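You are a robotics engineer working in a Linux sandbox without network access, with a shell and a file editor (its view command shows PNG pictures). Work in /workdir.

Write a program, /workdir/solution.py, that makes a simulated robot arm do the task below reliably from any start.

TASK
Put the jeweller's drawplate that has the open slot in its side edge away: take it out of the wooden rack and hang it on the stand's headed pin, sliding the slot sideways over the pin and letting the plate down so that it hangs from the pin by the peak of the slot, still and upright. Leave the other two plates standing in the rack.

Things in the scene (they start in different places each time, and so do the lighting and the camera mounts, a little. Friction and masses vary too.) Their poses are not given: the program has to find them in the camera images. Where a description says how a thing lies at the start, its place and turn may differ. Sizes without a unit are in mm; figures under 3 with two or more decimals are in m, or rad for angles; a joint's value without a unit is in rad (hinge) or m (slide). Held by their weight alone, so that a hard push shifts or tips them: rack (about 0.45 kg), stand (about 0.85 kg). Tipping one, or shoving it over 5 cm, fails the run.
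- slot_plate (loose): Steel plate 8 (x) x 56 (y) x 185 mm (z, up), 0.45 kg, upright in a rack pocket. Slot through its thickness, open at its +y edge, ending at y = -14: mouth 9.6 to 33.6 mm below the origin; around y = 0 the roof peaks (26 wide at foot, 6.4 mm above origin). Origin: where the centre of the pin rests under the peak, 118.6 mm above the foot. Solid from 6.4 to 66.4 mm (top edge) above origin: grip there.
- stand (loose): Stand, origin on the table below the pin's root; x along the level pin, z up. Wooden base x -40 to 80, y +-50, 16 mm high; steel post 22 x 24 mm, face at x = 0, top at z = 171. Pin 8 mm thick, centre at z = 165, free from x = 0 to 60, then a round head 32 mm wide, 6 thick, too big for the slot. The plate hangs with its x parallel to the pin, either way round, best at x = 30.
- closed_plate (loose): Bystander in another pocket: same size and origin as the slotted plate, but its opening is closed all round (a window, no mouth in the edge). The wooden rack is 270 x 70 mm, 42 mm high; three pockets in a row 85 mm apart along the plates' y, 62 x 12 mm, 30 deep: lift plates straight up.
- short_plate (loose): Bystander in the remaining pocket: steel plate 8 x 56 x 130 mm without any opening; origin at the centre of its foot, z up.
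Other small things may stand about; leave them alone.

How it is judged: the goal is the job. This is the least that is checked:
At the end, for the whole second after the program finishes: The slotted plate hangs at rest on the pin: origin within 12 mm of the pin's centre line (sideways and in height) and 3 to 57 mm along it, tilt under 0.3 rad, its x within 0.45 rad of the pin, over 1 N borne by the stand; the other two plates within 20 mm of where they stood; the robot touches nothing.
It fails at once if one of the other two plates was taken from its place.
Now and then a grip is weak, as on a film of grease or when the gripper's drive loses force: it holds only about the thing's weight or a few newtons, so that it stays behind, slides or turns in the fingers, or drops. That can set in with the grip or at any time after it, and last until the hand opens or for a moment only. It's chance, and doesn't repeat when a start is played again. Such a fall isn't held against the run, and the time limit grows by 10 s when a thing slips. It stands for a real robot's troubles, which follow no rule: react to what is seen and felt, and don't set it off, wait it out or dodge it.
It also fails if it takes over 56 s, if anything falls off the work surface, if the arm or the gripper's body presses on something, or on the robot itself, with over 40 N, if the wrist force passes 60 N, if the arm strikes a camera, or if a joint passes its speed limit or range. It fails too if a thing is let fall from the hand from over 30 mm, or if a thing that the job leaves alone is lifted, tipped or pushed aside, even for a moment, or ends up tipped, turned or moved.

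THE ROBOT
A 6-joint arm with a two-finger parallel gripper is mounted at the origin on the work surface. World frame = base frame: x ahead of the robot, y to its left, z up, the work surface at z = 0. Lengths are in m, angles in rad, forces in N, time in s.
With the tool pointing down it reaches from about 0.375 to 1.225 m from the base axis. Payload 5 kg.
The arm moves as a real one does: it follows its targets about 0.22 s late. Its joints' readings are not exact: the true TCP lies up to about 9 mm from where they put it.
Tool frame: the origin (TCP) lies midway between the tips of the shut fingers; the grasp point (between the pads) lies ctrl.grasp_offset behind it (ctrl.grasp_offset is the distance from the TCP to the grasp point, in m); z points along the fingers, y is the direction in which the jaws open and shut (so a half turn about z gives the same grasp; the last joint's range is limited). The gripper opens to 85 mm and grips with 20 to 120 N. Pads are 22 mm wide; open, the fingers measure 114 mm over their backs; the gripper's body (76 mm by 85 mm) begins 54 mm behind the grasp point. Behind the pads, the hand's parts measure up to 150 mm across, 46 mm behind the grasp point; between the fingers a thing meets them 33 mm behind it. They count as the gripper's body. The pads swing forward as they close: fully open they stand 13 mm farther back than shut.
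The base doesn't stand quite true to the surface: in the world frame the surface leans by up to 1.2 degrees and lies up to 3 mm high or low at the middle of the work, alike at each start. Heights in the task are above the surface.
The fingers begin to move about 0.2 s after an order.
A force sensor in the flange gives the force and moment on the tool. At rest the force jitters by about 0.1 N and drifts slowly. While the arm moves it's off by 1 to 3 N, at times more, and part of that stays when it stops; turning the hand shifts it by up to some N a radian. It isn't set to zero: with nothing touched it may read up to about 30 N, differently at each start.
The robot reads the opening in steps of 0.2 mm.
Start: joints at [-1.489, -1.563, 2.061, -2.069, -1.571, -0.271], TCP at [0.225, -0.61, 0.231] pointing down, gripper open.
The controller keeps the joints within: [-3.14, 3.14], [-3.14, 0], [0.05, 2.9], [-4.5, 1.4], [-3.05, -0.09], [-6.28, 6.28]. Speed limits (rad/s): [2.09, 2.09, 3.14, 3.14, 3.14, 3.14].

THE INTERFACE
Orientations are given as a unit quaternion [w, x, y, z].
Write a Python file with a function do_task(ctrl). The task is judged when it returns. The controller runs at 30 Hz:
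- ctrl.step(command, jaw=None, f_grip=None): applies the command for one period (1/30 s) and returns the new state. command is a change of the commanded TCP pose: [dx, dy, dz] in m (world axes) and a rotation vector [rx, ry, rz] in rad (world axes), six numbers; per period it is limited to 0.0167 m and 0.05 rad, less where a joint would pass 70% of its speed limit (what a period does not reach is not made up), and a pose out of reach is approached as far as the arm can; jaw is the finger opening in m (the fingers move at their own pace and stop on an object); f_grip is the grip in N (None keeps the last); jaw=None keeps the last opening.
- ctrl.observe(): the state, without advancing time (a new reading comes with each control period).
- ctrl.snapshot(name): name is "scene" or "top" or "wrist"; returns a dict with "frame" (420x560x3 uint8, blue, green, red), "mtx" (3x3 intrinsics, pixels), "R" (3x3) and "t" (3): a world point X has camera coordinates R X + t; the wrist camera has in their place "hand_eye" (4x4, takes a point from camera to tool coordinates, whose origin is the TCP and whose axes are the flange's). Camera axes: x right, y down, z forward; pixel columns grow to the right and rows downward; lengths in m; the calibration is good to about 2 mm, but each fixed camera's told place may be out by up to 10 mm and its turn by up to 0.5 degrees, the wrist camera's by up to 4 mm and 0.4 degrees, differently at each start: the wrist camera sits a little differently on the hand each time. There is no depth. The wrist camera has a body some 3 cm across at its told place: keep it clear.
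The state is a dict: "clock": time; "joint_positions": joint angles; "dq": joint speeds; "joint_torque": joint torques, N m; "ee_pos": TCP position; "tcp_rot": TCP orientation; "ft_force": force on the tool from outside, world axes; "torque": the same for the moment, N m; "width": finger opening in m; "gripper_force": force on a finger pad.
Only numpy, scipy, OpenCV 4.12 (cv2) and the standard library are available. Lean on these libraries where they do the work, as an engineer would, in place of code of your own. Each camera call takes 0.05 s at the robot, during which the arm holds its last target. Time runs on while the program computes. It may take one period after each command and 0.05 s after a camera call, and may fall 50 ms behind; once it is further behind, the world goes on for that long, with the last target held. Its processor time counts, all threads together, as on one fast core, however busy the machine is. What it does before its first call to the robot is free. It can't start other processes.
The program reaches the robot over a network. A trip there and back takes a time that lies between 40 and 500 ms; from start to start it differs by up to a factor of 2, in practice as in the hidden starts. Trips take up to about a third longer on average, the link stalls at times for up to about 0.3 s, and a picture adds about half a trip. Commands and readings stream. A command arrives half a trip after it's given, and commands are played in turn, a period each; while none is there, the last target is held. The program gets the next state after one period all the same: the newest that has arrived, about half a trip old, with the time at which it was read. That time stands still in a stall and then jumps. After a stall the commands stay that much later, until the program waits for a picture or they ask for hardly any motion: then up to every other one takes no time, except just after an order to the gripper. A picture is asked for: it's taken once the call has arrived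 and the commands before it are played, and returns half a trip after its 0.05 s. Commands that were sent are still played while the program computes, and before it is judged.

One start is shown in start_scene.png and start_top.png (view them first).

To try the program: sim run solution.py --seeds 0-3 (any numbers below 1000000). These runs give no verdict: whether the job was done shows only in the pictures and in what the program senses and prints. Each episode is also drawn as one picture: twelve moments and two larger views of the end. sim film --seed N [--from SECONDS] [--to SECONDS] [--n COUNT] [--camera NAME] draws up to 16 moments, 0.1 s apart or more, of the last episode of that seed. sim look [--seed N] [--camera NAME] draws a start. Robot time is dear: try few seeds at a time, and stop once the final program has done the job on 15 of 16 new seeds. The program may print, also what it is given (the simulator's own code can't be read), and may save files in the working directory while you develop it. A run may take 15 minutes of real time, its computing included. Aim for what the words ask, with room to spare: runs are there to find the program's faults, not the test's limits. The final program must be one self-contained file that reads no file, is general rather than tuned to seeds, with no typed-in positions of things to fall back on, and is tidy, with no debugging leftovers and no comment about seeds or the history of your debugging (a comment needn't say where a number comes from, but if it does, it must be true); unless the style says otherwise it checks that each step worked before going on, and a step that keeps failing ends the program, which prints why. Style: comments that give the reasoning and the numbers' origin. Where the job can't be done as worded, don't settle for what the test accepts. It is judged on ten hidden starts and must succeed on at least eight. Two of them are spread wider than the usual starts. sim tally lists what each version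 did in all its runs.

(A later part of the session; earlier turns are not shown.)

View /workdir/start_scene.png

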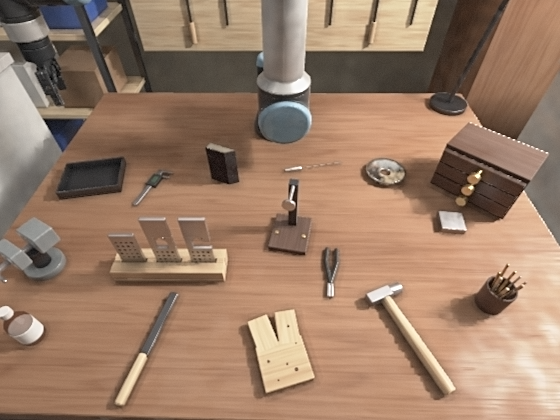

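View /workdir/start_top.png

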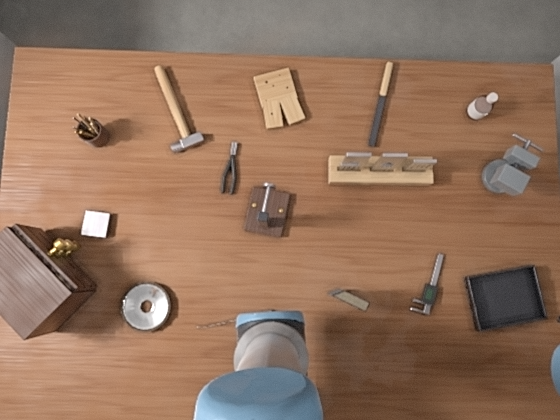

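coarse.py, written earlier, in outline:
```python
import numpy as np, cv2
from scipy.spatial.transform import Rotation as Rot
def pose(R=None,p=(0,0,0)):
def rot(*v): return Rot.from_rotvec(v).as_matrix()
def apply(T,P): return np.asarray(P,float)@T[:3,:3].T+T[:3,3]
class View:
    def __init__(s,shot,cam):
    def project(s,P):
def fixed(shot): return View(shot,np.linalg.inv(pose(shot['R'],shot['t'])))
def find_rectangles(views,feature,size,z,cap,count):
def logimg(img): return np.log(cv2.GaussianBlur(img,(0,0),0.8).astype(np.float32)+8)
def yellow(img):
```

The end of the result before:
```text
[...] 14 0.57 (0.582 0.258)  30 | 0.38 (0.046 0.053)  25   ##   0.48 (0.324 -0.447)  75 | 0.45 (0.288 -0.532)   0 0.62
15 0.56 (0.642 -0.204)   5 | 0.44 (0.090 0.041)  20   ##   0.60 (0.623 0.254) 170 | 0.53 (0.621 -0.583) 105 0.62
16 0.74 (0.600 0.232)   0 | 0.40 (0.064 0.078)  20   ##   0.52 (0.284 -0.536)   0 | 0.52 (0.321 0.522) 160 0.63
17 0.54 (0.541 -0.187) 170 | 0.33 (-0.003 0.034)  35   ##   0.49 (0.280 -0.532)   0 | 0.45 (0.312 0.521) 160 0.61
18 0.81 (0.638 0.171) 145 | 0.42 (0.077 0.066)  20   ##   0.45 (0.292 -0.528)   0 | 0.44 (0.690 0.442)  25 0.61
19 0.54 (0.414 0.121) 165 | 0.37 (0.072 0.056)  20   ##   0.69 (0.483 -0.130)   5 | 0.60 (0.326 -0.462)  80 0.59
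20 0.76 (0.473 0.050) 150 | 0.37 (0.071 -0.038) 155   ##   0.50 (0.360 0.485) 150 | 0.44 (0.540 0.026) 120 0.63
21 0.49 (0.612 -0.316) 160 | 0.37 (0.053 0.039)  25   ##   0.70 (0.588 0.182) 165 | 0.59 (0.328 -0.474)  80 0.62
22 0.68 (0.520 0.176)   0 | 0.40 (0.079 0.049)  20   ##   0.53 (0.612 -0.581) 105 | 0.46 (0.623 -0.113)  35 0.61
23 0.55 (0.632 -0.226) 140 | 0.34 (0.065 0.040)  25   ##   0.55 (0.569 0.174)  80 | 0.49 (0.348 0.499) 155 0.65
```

```bash
cd /workdir; cat > coarse2.py <<'E'
from coarse import *
def sample(m,uv):
    sh=uv.shape[:-1]; uv=uv.reshape(-1,sh[-1],2).astype(np.float32)
    return cv2.remap(m,uv,None,cv2.INTER_LINEAR,borderMode=cv2.BORDER_REPLICATE).reshape(sh+m.shape[2:])
def find_stand(views):
    L=[logimg(v.img)[...,2] for v in views]
    k=cv2.getStructuringElement(cv2.MORPH_ELLIPSE,(25,25))
    thin=[np.minimum(cv2.morphologyEx(l,cv2.MORPH_BLACKHAT,k),0.7) for l in L]
    X,Y=np.meshgrid(np.arange(0.2,1.1,CELL),np.arange(-0.6,0.6,CELL))
    per=[]
    for v,m in zip(views,thin):
        per.append(cv2.dilate(np.mean([sample(m,v.project(np.dstack([X,Y,0*X+z]))) for z in np.linspace(0.04,0.16,7)],0),np.ones((3,3),np.uint8)))
    post=cv2.blur(np.minimum(*per),(3,3))
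    t=np.linspace(-0.8,0.8,7)
    rim=lambda g,z: np.array([[(0.031+(0.06+g)*sx if sx else 0.031+0.06*u,(0.05+g)*sy if sy else 0.05*u,z) for u in t] for sx,sy in((1,0),(-1,0),(0,1),(0,-1))])
    P=np.stack([rim(-0.006,0.016),rim(0.012,0.008)])
    yaws=np.arange(-np.pi,np.pi,np.pi/36)
    P=np.array([P@rot(0,0,y).T for y in yaws])
    sh=np.array([(a,b,0) for a in np.arange(-3,4)*CELL for b in np.arange(-3,4)*CELL])
    out=[]
    for _ in range(6):
        _,top,_,(i,j)=cv2.minMaxLoc(post); cv2.circle(post,(i,j),8,0,-1)
        c=np.array([X[j,i],Y[j,i],0])
        sc=[]
        for v,l in zip(views,L):
            s=sample(l,v.project((P[:,None]+(c+sh)[None,:,None,None,None]).reshape(len(yaws),-1,3))).reshape(len(yaws),len(sh),2,4,-1)
            side=np.clip((s[:,:,1]-s[:,:,0])/0.35,-1,1).mean(-1)
            sc.append(side.mean(-1)-(sh**2).sum(1)*300)
        sc=np.array(sc); tot=sc.max(2).mean(0); y=np.argmax(cv2.blur(np.r_[tot[-1:],tot,tot[:1]][None],(3,1))[0,1:-1])
        p=c+sh[sc[:,y].argmax(1)].mean(0)+rot(0,0,yaws[y])@[0.011,0,0]
        out.append((tot[y]+top,top,p,yaws[y]))
    out.sort(key=lambda c:-c[0]); return out
if __name__=='__main__':
    import pickle,time
    for i in range(24):
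        d=pickle.load(open(f'data/s{i}.pkl','rb')); V=[fixed(d['top']),fixed(d['scene'])]
        t=time.process_time()
        s=find_stand(V)
        print(i,' | '.join('%.2f %.2f (%.3f %.3f) %4.0f'%(a,p,*b[:2],np.degrees(y)) for a,p,b,y in s[:3]),'%.2f'%(time.process_time()-t))
E
python3 coarse2.py
```

```text
0 1.22 0.46 (0.587 -0.107)   -5 | 1.01 0.42 (0.613 -0.113)  175 | 0.85 0.36 (0.679 0.513)  165 0.80
1 1.51 0.64 (0.501 0.318)   10 | 0.95 0.44 (0.398 0.550)  -45 | 0.85 0.50 (0.551 0.278) -180 0.65
2 1.47 0.64 (0.436 0.262)  -20 | 0.86 0.47 (0.721 0.459)    5 | 0.76 0.44 (0.799 0.237)  -85 0.63
3 1.01 0.42 (0.506 -0.304)  -20 | 0.85 0.46 (0.718 0.469)   25 | 0.82 0.51 (0.293 -0.183)  175 0.65
4 1.47 0.59 (0.505 0.151)  -15 | 1.26 0.38 (0.543 0.141)  165 | 0.82 0.45 (0.693 0.466)  170 0.63
5 1.35 0.53 (0.662 -0.228)  -20 | 1.32 0.46 (0.658 -0.226)  -20 | 0.91 0.50 (0.696 0.473)   90 0.69
6 1.03 0.44 (0.465 0.248)  -10 | 0.74 0.40 (0.700 0.481)   90 | 0.69 0.34 (0.372 0.522)  135 0.64
7 1.15 0.41 (0.647 -0.217)    5 | 0.94 0.53 (0.717 0.478)   35 | 0.86 0.46 (0.696 0.491)  -40 0.64
8 1.40 0.68 (0.577 0.195)   -5 | 0.75 0.35 (0.420 0.545)  100 | 0.74 0.34 (0.359 0.544) -130 0.70
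9 1.36 0.51 (0.657 -0.171)   15 | 0.98 0.54 (0.688 0.474)  150 | 0.87 0.46 (0.355 0.522) -170 0.65
10 1.18 0.41 (0.472 0.232)   20 | 0.82 0.42 (0.709 0.470)   65 | 0.79 0.37 (0.691 0.504)  130 0.68
11 1.57 0.70 (0.473 0.267)  -15 | 0.87 0.43 (0.682 0.474)  135 | 0.81 0.37 (0.376 0.523) -125 0.68
12 1.08 0.42 (0.468 -0.246)  -20 | 0.81 0.41 (0.701 0.478) -145 | 0.77 0.37 (0.533 0.014) -180 0.70
13 1.00 0.40 (0.562 -0.235)  -25 | 0.89 0.44 (0.715 0.483)   95 | 0.74 0.34 (0.375 0.525) -175 0.70
14 1.21 0.52 (0.521 -0.302)   10 | 0.85 0.40 (0.686 0.486)  135 | 0.76 0.45 (0.553 0.304)  -65 0.48
15 1.22 0.47 (0.599 0.255)   -5 | 0.95 0.45 (0.690 0.455) -155 | 0.85 0.44 (0.630 -0.560) -110 0.40
16 1.13 0.53 (0.509 -0.252)   10 | 0.85 0.41 (0.688 0.489)  125 | 0.75 0.39 (0.628 -0.564) -110 0.42
17 0.92 0.50 (0.539 0.181)    5 | 0.84 0.43 (0.414 0.539)  -55 | 0.78 0.39 (0.696 0.493)  -40 0.42
18 0.96 0.40 (0.501 -0.249)   -5 | 0.94 0.38 (0.706 0.457) -155 | 0.83 0.36 (0.584 0.080) -110 0.40
19 1.35 0.48 (0.459 -0.129)    5 | 1.25 0.51 (0.495 -0.123) -175 | 1.17 0.44 (0.507 -0.120) -170 0.43
20 0.91 0.44 (0.504 -0.007)  100 | 0.84 0.47 (0.691 0.458) -180 | 0.83 0.48 (0.529 0.102)  170 0.44
21 1.35 0.49 (0.567 0.195)  -15 | 0.96 0.46 (0.376 0.515) -140 | 0.96 0.55 (0.699 0.473)   95 0.40
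22 0.79 0.30 (0.623 -0.569)  -95 | 0.76 0.34 (0.720 0.505)  -25 | 0.65 0.30 (0.731 0.488)   65 0.41
23 1.28 0.54 (0.537 0.178)  -10 | 0.96 0.40 (0.398 0.534)   45 | 0.90 0.49 (0.695 0.477)   85 0.41
```

```bash
cd /workdir; cat > z.py <<'E'
from coarse2 import *
import pickle
rows=[]
for i,p in ((22,(0.6,-0.1)),(20,(0.51,-0.09)),(17,(.54,.18)),(18,(.5,-.25)),(19,(.46,-.13))):
    d=pickle.load(open(f'data/s{i}.pkl','rb')); row=[]
    for n in('top','scene'):
        v=fixed(d[n]); u=v.project([*p,0.07]); c=cv2.getRectSubPix(v.img,(110,110),tuple(u))
        f=c.astype(float); g=np.clip((f[...,2]-f[...,0])*2.5,0,255).astype(np.uint8)
        row+=[cv2.resize(x,None,fx=3,fy=3,interpolation=cv2.INTER_CUBIC) for x in(c,np.dstack([g]*3))]
    rows.append(np.hstack(row))
cv2.imwrite('m.png',np.vstack(rows))
E
python3 z.py
```

View /workdir/m.png

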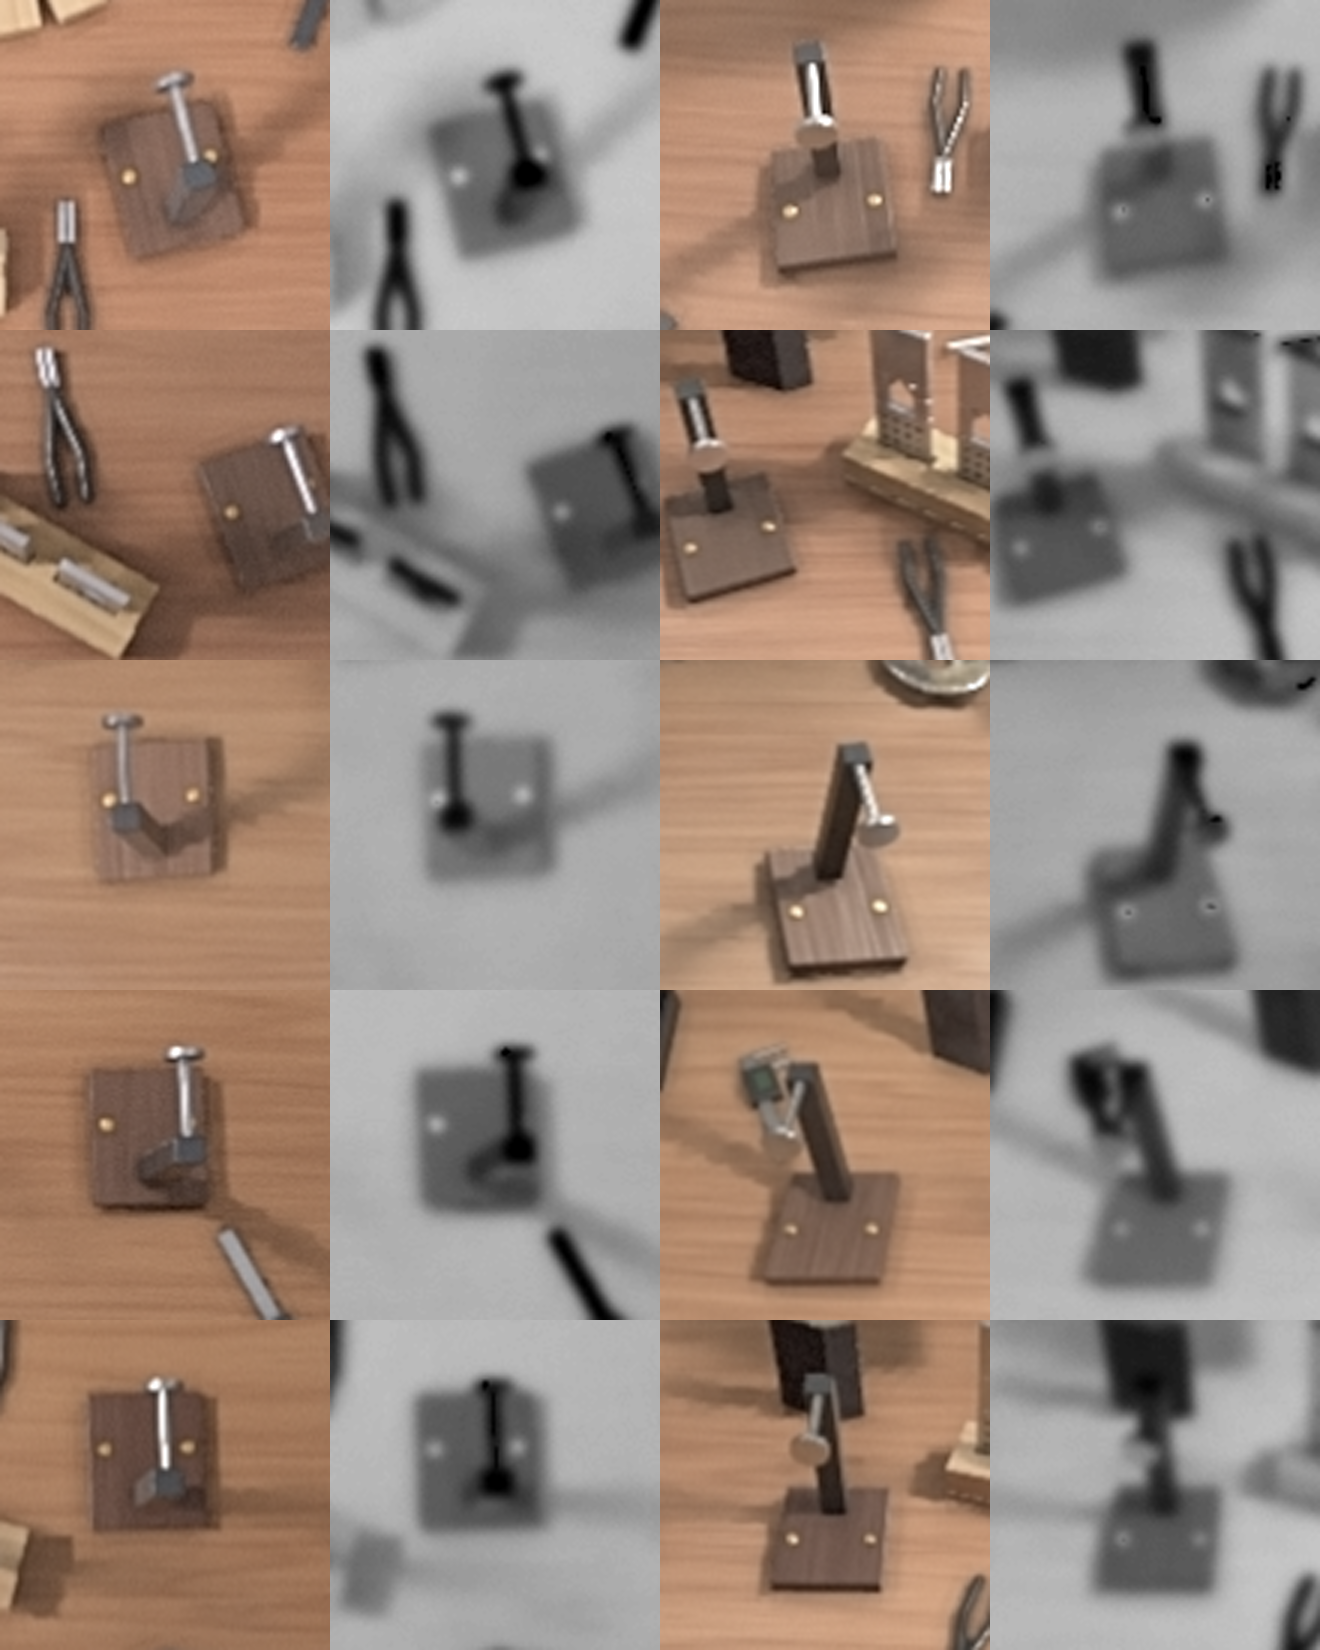

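```bash
cd /workdir; cat > coarse2.py <<'E'
from coarse import *
def sample(m,uv):
    sh=uv.shape[:-1]; uv=uv.reshape(-1,sh[-1],2).astype(np.float32)
    return cv2.remap(m,uv,None,cv2.INTER_LINEAR,borderMode=cv2.BORDER_REPLICATE).reshape(sh+m.shape[2:])
def drab(img):
    f=img.astype(np.float32); c=f[...,2]-f[...,0]
    return -c/np.median(c[105:315,140:420])
def find_stand(views):
    L=[drab(v.img) for v in views]
    cands=find_rectangles(views,drab,(0.11,0.11),0.012,0.2,8)
    t=np.linspace(-0.8,0.8,6)
    rim=lambda g,z: np.array([[(0.02+(0.06+g)*sx if sx else 0.02+0.06*u,(0.05+g)*sy if sy else 0.05*u,z) for u in t] for sx,sy in((1,0),(-1,0),(0,1),(0,-1))])
    pin=lambda y:np.array([(0.025+0.035*u,y,0.165) for u in t])
    post=lambda y:np.array([(-0.011,y,0.115+0.06*u) for u in t])
    P=np.stack([np.concatenate([rim(-0.007,0.016),[pin(0),pin(0),post(0),post(0)]]),np.concatenate([rim(0.012,0.008),[pin(.016),pin(-.016),post(.028),post(-.028)]])])-[0.02,0,0]
    yaws=np.arange(-np.pi,np.pi,np.pi/36)
    P=np.array([P@rot(0,0,y).T for y in yaws])
    sh=np.array([(a,b,0) for a in np.arange(-3,4)*CELL for b in np.arange(-3,4)*CELL])
    out=[]
    for top,c,_ in cands:
        c=np.r_[c,0]
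        sc=[]
        for v,l in zip(views,L):
            uv=v.project(P+c).reshape(len(yaws),1,-1,2)+(v.project(c+sh)-v.project(c))[None,:,None]
            s=sample(l,uv.reshape(len(yaws),-1,2)).reshape(len(yaws),len(sh),2,8,-1)
            side=np.clip((s[:,:,0]-s[:,:,1])/0.3,-1,1).mean(-1)
            sc.append(side.mean(-1)-(sh**2).sum(1)*100)
        sc=np.array(sc); tot=sc.max(2).mean(0); y=np.argmax(cv2.blur(np.r_[tot[-1:],tot,tot[:1]][None],(3,1))[0,1:-1])
        p=c+sh[sc[:,y].argmax(1)].mean(0)-rot(0,0,yaws[y])@[0.02,0,0]
        out.append((tot[y],top,p,yaws[y],np.roll(tot,-y)[9:-9].max()))
    out.sort(key=lambda c:-c[0]); return out
if __name__=='__main__':
    import pickle,time
    for i in range(24):
        d=pickle.load(open(f'data/s{i}.pkl','rb')); V=[fixed(d['top']),fixed(d['scene'])]
        t=time.process_time()
        s=find_stand(V)
        print(i,' | '.join('%.2f %.2f (%.3f %.3f) %4.0f alt %.2f'%(a,p,*b[:2],np.degrees(y),q) for a,p,b,y,q in s[:2]),'%.2f'%(time.process_time()-t))
E
python3 coarse2.py
```

```text
0 0.87 0.65 (0.592 -0.108)   -0 alt 0.87 | 0.54 0.84 (0.281 0.343) -180 alt 0.54 0.79
1 0.79 0.84 (0.500 0.326)   10 alt 0.69 | 0.53 0.80 (0.279 0.333)  160 alt 0.49 0.79
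2 0.87 0.92 (0.436 0.270)  -20 alt 0.87 | 0.48 0.59 (0.631 -0.617)  105 alt 0.46 0.78
3 0.81 0.69 (0.508 -0.304)  -15 alt 0.70 | 0.53 0.69 (0.630 -0.628)  110 alt 0.46 0.79
4 0.87 0.82 (0.505 0.155)  -15 alt 0.81 | 0.52 0.91 (0.272 0.332)  165 alt 0.51 0.79
5 0.87 0.79 (0.661 -0.225)  -20 alt 0.83 | 0.50 0.69 (0.630 -0.612)  105 alt 0.48 0.83
6 0.87 0.83 (0.461 0.260)  -10 alt 0.83 | 0.56 0.95 (0.280 0.330)  155 alt 0.56 0.77
7 0.75 0.67 (0.651 -0.212)   15 alt 0.64 | 0.44 0.59 (0.636 -0.582) -155 alt 0.44 0.76
8 0.77 0.72 (0.585 0.202)  -15 alt 0.72 | 0.55 0.71 (0.295 0.328)  170 alt 0.51 0.79
9 0.89 0.81 (0.653 -0.170)   20 alt 0.82 | 0.55 0.94 (0.283 0.335)  160 alt 0.54 0.77
10 0.83 0.85 (0.475 0.246)   10 alt 0.73 | 0.52 0.82 (0.285 0.338)  160 alt 0.49 0.78
11 0.87 0.90 (0.478 0.276)  -20 alt 0.85 | 0.50 0.83 (0.239 0.322)   40 alt 0.50 0.76
12 0.90 0.81 (0.475 -0.241)  -20 alt 0.81 | 0.56 0.91 (0.287 0.347) -165 alt 0.55 0.71
13 0.83 0.70 (0.563 -0.239)  -20 alt 0.77 | 0.58 0.95 (0.287 0.339)  160 alt 0.56 0.55
14 0.79 0.71 (0.520 -0.305)   10 alt 0.71 | 0.57 0.95 (0.275 0.339)  165 alt 0.56 0.50
15 0.84 0.75 (0.602 0.261)  -10 alt 0.77 | 0.58 0.96 (0.281 0.334)  160 alt 0.57 0.51
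16 0.80 0.59 (0.528 -0.250)   20 alt 0.78 | 0.55 0.85 (0.284 0.325)  145 alt 0.55 0.52
17 0.71 0.63 (0.558 0.195)   -0 alt 0.65 | 0.57 0.85 (0.284 0.341)  170 alt 0.54 0.78
18 0.76 0.73 (0.506 -0.246)   -0 alt 0.69 | 0.54 0.88 (0.288 0.338)  160 alt 0.52 0.84
19 0.86 0.72 (0.459 -0.125)    5 alt 0.81 | 0.54 0.90 (0.278 0.339)  165 alt 0.52 0.72
20 0.85 0.78 (0.488 -0.194)   20 alt 0.81 | 0.55 0.84 (0.283 0.327)  155 alt 0.53 0.71
21 0.87 0.89 (0.572 0.201)  -20 alt 0.82 | 0.54 0.94 (0.285 0.354) -160 alt 0.53 0.72
22 0.92 0.87 (0.582 -0.110)   15 alt 0.87 | 0.51 0.81 (0.238 0.326)   50 alt 0.51 0.50
23 0.89 0.80 (0.537 0.185)  -15 alt 0.85 | 0.55 0.90 (0.288 0.330)  160 alt 0.54 0.50
```

```bash
cd /workdir; cat > arm0.py <<'E'
DT=1/30
def tcp(s): return pose(Rot.from_quat(s['tcp_rot'],scalar_first=True).as_matrix(),s['ee_pos'])
def down(yaw): return rot(0,0,yaw)@np.diag([1.,-1,-1])
class Arm:
    def __init__(s,ctrl):
        s.c=ctrl; s.s=ctrl.observe(); s.cmd=tcp(s.s); s.log=[]
    def step(s,T=None,**k):
        d=np.zeros(6)
        if T is not None:
            d=np.r_[T[:3,3]-s.cmd[:3,3],Rot.from_matrix(T[:3,:3]@s.cmd[:3,:3].T).as_rotvec()]; s.cmd=T
        s.s=s.c.step(d,**k); s.log.append((s.s,s.cmd))
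    def move(s,T,v=0.42,w=1.2):
        A=s.cmd; r=Rot.from_matrix(T[:3,:3]@A[:3,:3].T).as_rotvec(); d=T[:3,3]-A[:3,3]
        t=max(np.linalg.norm(d)/v,np.linalg.norm(r)/w)
        n=int((t+0.4)/DT); u=np.convolve(np.ones(max(n-11,1)),np.ones(12)); u=np.cumsum(u)/u.sum()
        for a in u: s.step(pose(rot(*(r*a))@A[:3,:3],A[:3,3]+d*a))
    def settle(s):
        for i in range(60):
            s.step()
            if i>5 and np.abs(s.s['dq']).max()<0.006: break
        print('settle',i,'t',round(s.s['clock'],2),np.round((tcp(s.s)-s.cmd)[:3,3]*1000,2),np.round(s.s['joint_positions'],2))
def look_pose(HE,target,azim,elev,dist,row=0.13):
    back=np.array([np.cos(azim)*np.cos(elev),np.sin(azim)*np.cos(elev),np.sin(elev)])
    z=-back; x=np.array([np.sin(azim),-np.cos(azim),0]); y=np.cross(z,x)
    return pose(np.column_stack([x,y,z])@rot(-row,0,0),np.asarray(target)+back*dist)@np.linalg.inv(HE)
def do_task(ctrl):
    import pickle,time
    a=Arm(ctrl); d={n:ctrl.snapshot(n) for n in('top','scene','wrist')}; HE=np.array(d['wrist']['hand_eye'])
    V=[fixed(d['top']),fixed(d['scene'])]
    r=find_rectangles(V,yellow,(0.07,0.27),0.035,0.06,1)[0]; st=find_stand(V)[0]
    ry=(r[2]+np.pi/2)%np.pi-np.pi/2
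    Rk=pose(rot(0,0,ry),[*r[1],0]); St=pose(rot(0,0,st[3]),st[2]); d['rack']=Rk; d['stand']=St; d['v']=[]
    T=a.cmd.copy(); T[2,3]=0.33; a.move(T)
    def shot(T):
        a.move(T); a.settle(); d['v'].append((ctrl.snapshot('wrist'),ctrl.observe()))
    shot(look_pose(HE,apply(St,[.02,0,.11]),st[3]-0.7,0.85,0.33))
    shot(pose(down(st[3]-np.pi/2),apply(St,[.03,0.05,.27])))
    shot(look_pose(HE,apply(Rk,[0,0,.1]),ry,0.8,0.35))
    shot(pose(down(ry+np.pi/2),apply(Rk,[0,0,.26])))
    shot(pose(down(ry+np.pi/2),apply(Rk,[0,0,.215])))
    d['log']=a.log
    f='data/w_%d.pkl'%(time.time()*1000); print(f); pickle.dump(d,open(f,'wb'))
E
(sed '/^if __name__/,$d' coarse.py; sed '/^if __name__/,$d;1d' coarse2.py; cat arm0.py) > probe2.py
cat > ren.py <<'E'
import re,os,sys
t=open('log.txt').read()
for blk in re.split(r'(?m)^(?=seed \d+:)',t):
    m=re.match(r'seed (\d+):',blk); f=re.search(r'data/w_\d+.pkl',blk)
    if m and f and os.path.exists(f.group()): os.rename(f.group(),f'data/{sys.argv[1]}{m.group(1)}.pkl')
E
sim run probe2.py --seeds 0-2 | tee log.txt; python3 ren.py w; python3 -c "
import pickle,cv2,numpy as np
cv2.imwrite('m.png',np.vstack([np.hstack([pickle.load(open(f'data/w{i}.pkl','rb'))['v'][k][0]['frame'] for i in range(3)]) for k in range(5)]))"
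```

View /workdir/m.png

```text
seed 0: ran (15.01 s, 0.52 s of it while the program computed)
  peaks (forces smoothed over 0.04 s; joint_speed as a share of its limit): {'wrist_N': 2.0, 'joint_speed': 0.57}
  printed:
    settle 17 t 4.92 [-0.13 -0.36  0.01] [ 0.08 -1.42  1.79 -1.51 -1.28  0.54]
    settle 20 t 7.04 [ 0.02 -0.03  0.01] [ 0.36 -1.6   2.02 -1.99 -1.57  1.75]
    settle 21 t 9.56 [0.01 0.15 0.01] [-0.44 -1.45  1.82 -1.4  -1.76 -0.3 ]
    settle 20 t 12.21 [ 0.02 -0.01  0.01] [-0.66 -1.9   2.28 -1.95 -1.57 -2.14]
    settle 17 t 13.49 [-0.    0.    0.19] [-0.66 -1.86  2.34 -2.05 -1.57 -2.14]
    data/w_1799217487520.pkl
seed 1: ran (14.65 s, 0.59 s of it while the program computed)
  peaks (forces smoothed over 0.04 s; joint_speed as a share of its limit): {'wrist_N': 1.56, 'joint_speed': 0.41}
  printed:
    settle 17 t 4.15 [-0.27 -0.33  0.01] [-0.5  -1.3   1.63 -1.39 -1.47  0.17]
    settle 20 t 6.28 [ 0.03 -0.03  0.02] [-0.37 -1.63  2.05 -1.99 -1.57  1.2 ]
    settle 18 t 9.01 [ 0.01 -0.1  -0.  ] [ 0.01 -1.29  1.62 -1.34 -1.66 -0.14]
    settle 20 t 11.68 [0.02 0.   0.  ] [-0.1  -1.71  2.14 -2.   -1.57 -1.85]
    settle 17 t 12.98 [0.   0.01 0.23] [-0.1  -1.67  2.2  -2.09 -1.57 -1.85]
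    data/w_1799217485363.pkl
seed 2: ran (15.29 s, 0.45 s of it while the program computed)
  peaks (forces smoothed over 0.04 s; joint_speed as a share of its limit): {'wrist_N': 1.71, 'joint_speed': 0.52}
  printed:
    settle 18 t 4.67 [-0.09 -0.3   0.01] [-0.16 -1.71  2.1  -1.62 -1.18  0.82]
    settle 21 t 6.91 [-0.01 -0.04  0.01] [ 0.26 -1.74  2.14 -1.98 -1.57  2.18]
    settle 20 t 9.73 [-0.03  0.14 -0.01] [-0.76 -1.25  1.57 -1.32 -1.55  0.02]
    settle 20 t 12.42 [ 0.01 -0.    0.02] [-0.77 -1.67  2.1  -2.01 -1.57 -1.56]
    settle 17 t 13.71 [-0.02 -0.    0.22] [-0.77 -1.63  2.16 -2.1  -1.57 -1.56]
    data/w_1799217485169.pkl
seed 0 drawn, picture: /workdir/pics/film_27_0.png
seed 1 drawn, picture: /workdir/pics/film_27_1.png
seed 2 drawn, picture: /workdir/pics/film_27_2.png
3 run
```

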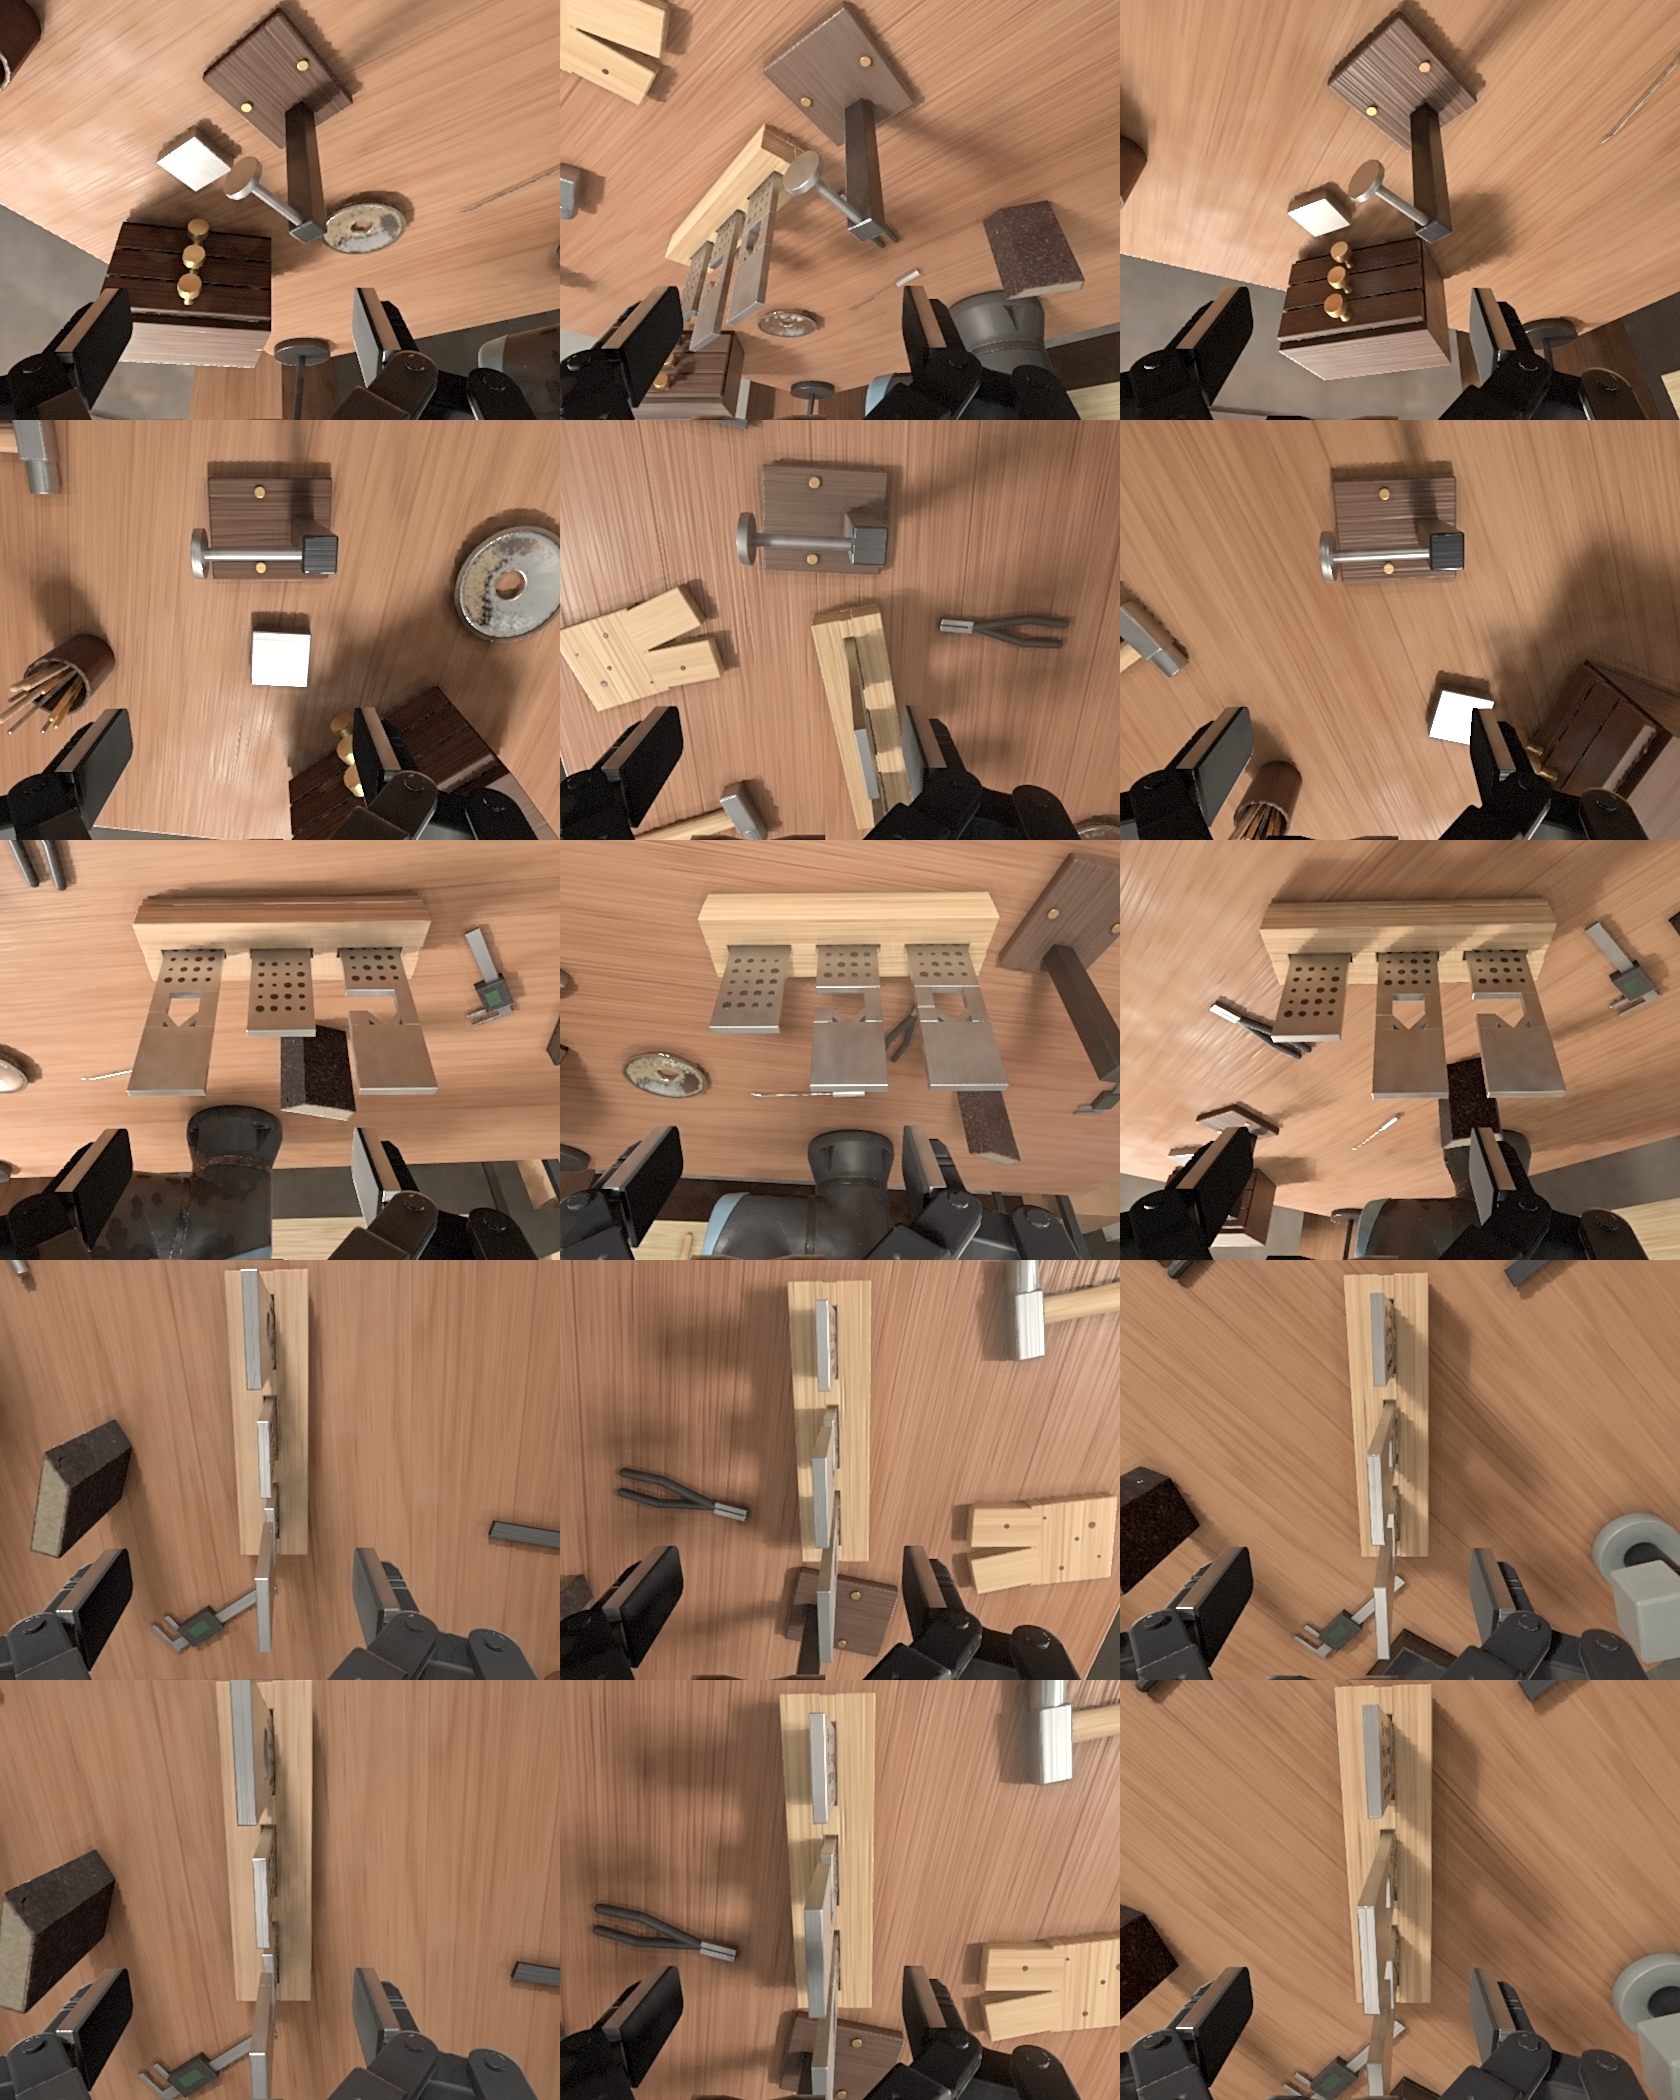

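```bash
cd /workdir; cat > z.py <<'E'
import pickle,cv2,numpy as np
D=[pickle.load(open(f'data/s{i}.pkl','rb')) for i in range(24)]
H=np.array([d['wrist']['hand_eye'] for d in D]); print(H.std(0).round(5))
g=[d['wrist']['frame'] for d in D]
for box in ((280,330,85,140),(280,330,340,390)):
    t=g[0][box[0]:box[1],box[2]:box[3]]
    print([tuple(np.array(cv2.minMaxLoc(cv2.matchTemplate(x[box[0]-15:box[1]+15,box[2]-15:box[3]+15],t,cv2.TM_CCOEFF_NORMED))[3]).tolist()) for x in g])
W=[pickle.load(open(f'data/w{i}.pkl','rb')) for i in range(3)]
up=lambda x,f:cv2.resize(x,None,fx=f,fy=f,interpolation=cv2.INTER_CUBIC)
a=[up(w['v'][2][0]['frame'][40:270,120:460],2.5) for w in W]
a.append(up(np.mean(g,0).astype(np.uint8)[190:420,60:400],2.5))
cv2.imwrite('m.png',np.vstack([np.hstack(a[:2]),np.hstack(a[2:])]))
E
python3 z.py
```

View /workdir/m.png

View /workdir/pics/film_27_0.png

```text
[[0. 0. 0. 0.]
 [0. 0. 0. 0.]
 [0. 0. 0. 0.]
 [0. 0. 0. 0.]]
[(15, 15), (25, 17), (25, 17), (20, 12), (25, 4), (25, 1), (27, 6), (18, 13), (18, 11), (25, 12), (18, 14), (28, 16), (19, 7), (26, 13), (23, 19), (9, 11), (19, 18), (17, 6), (21, 18), (16, 14), (21, 11), (21, 7), (26, 12), (20, 16)]
[(15, 15), (27, 17), (24, 18), (25, 12), (22, 5), (26, 2), (27, 13), (20, 12), (19, 14), (28, 12), (14, 13), (25, 17), (24, 10), (30, 13), (26, 16), (14, 12), (22, 19), (23, 8), (26, 20), (17, 14), (25, 12), (24, 9), (23, 12), (25, 17)]
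```

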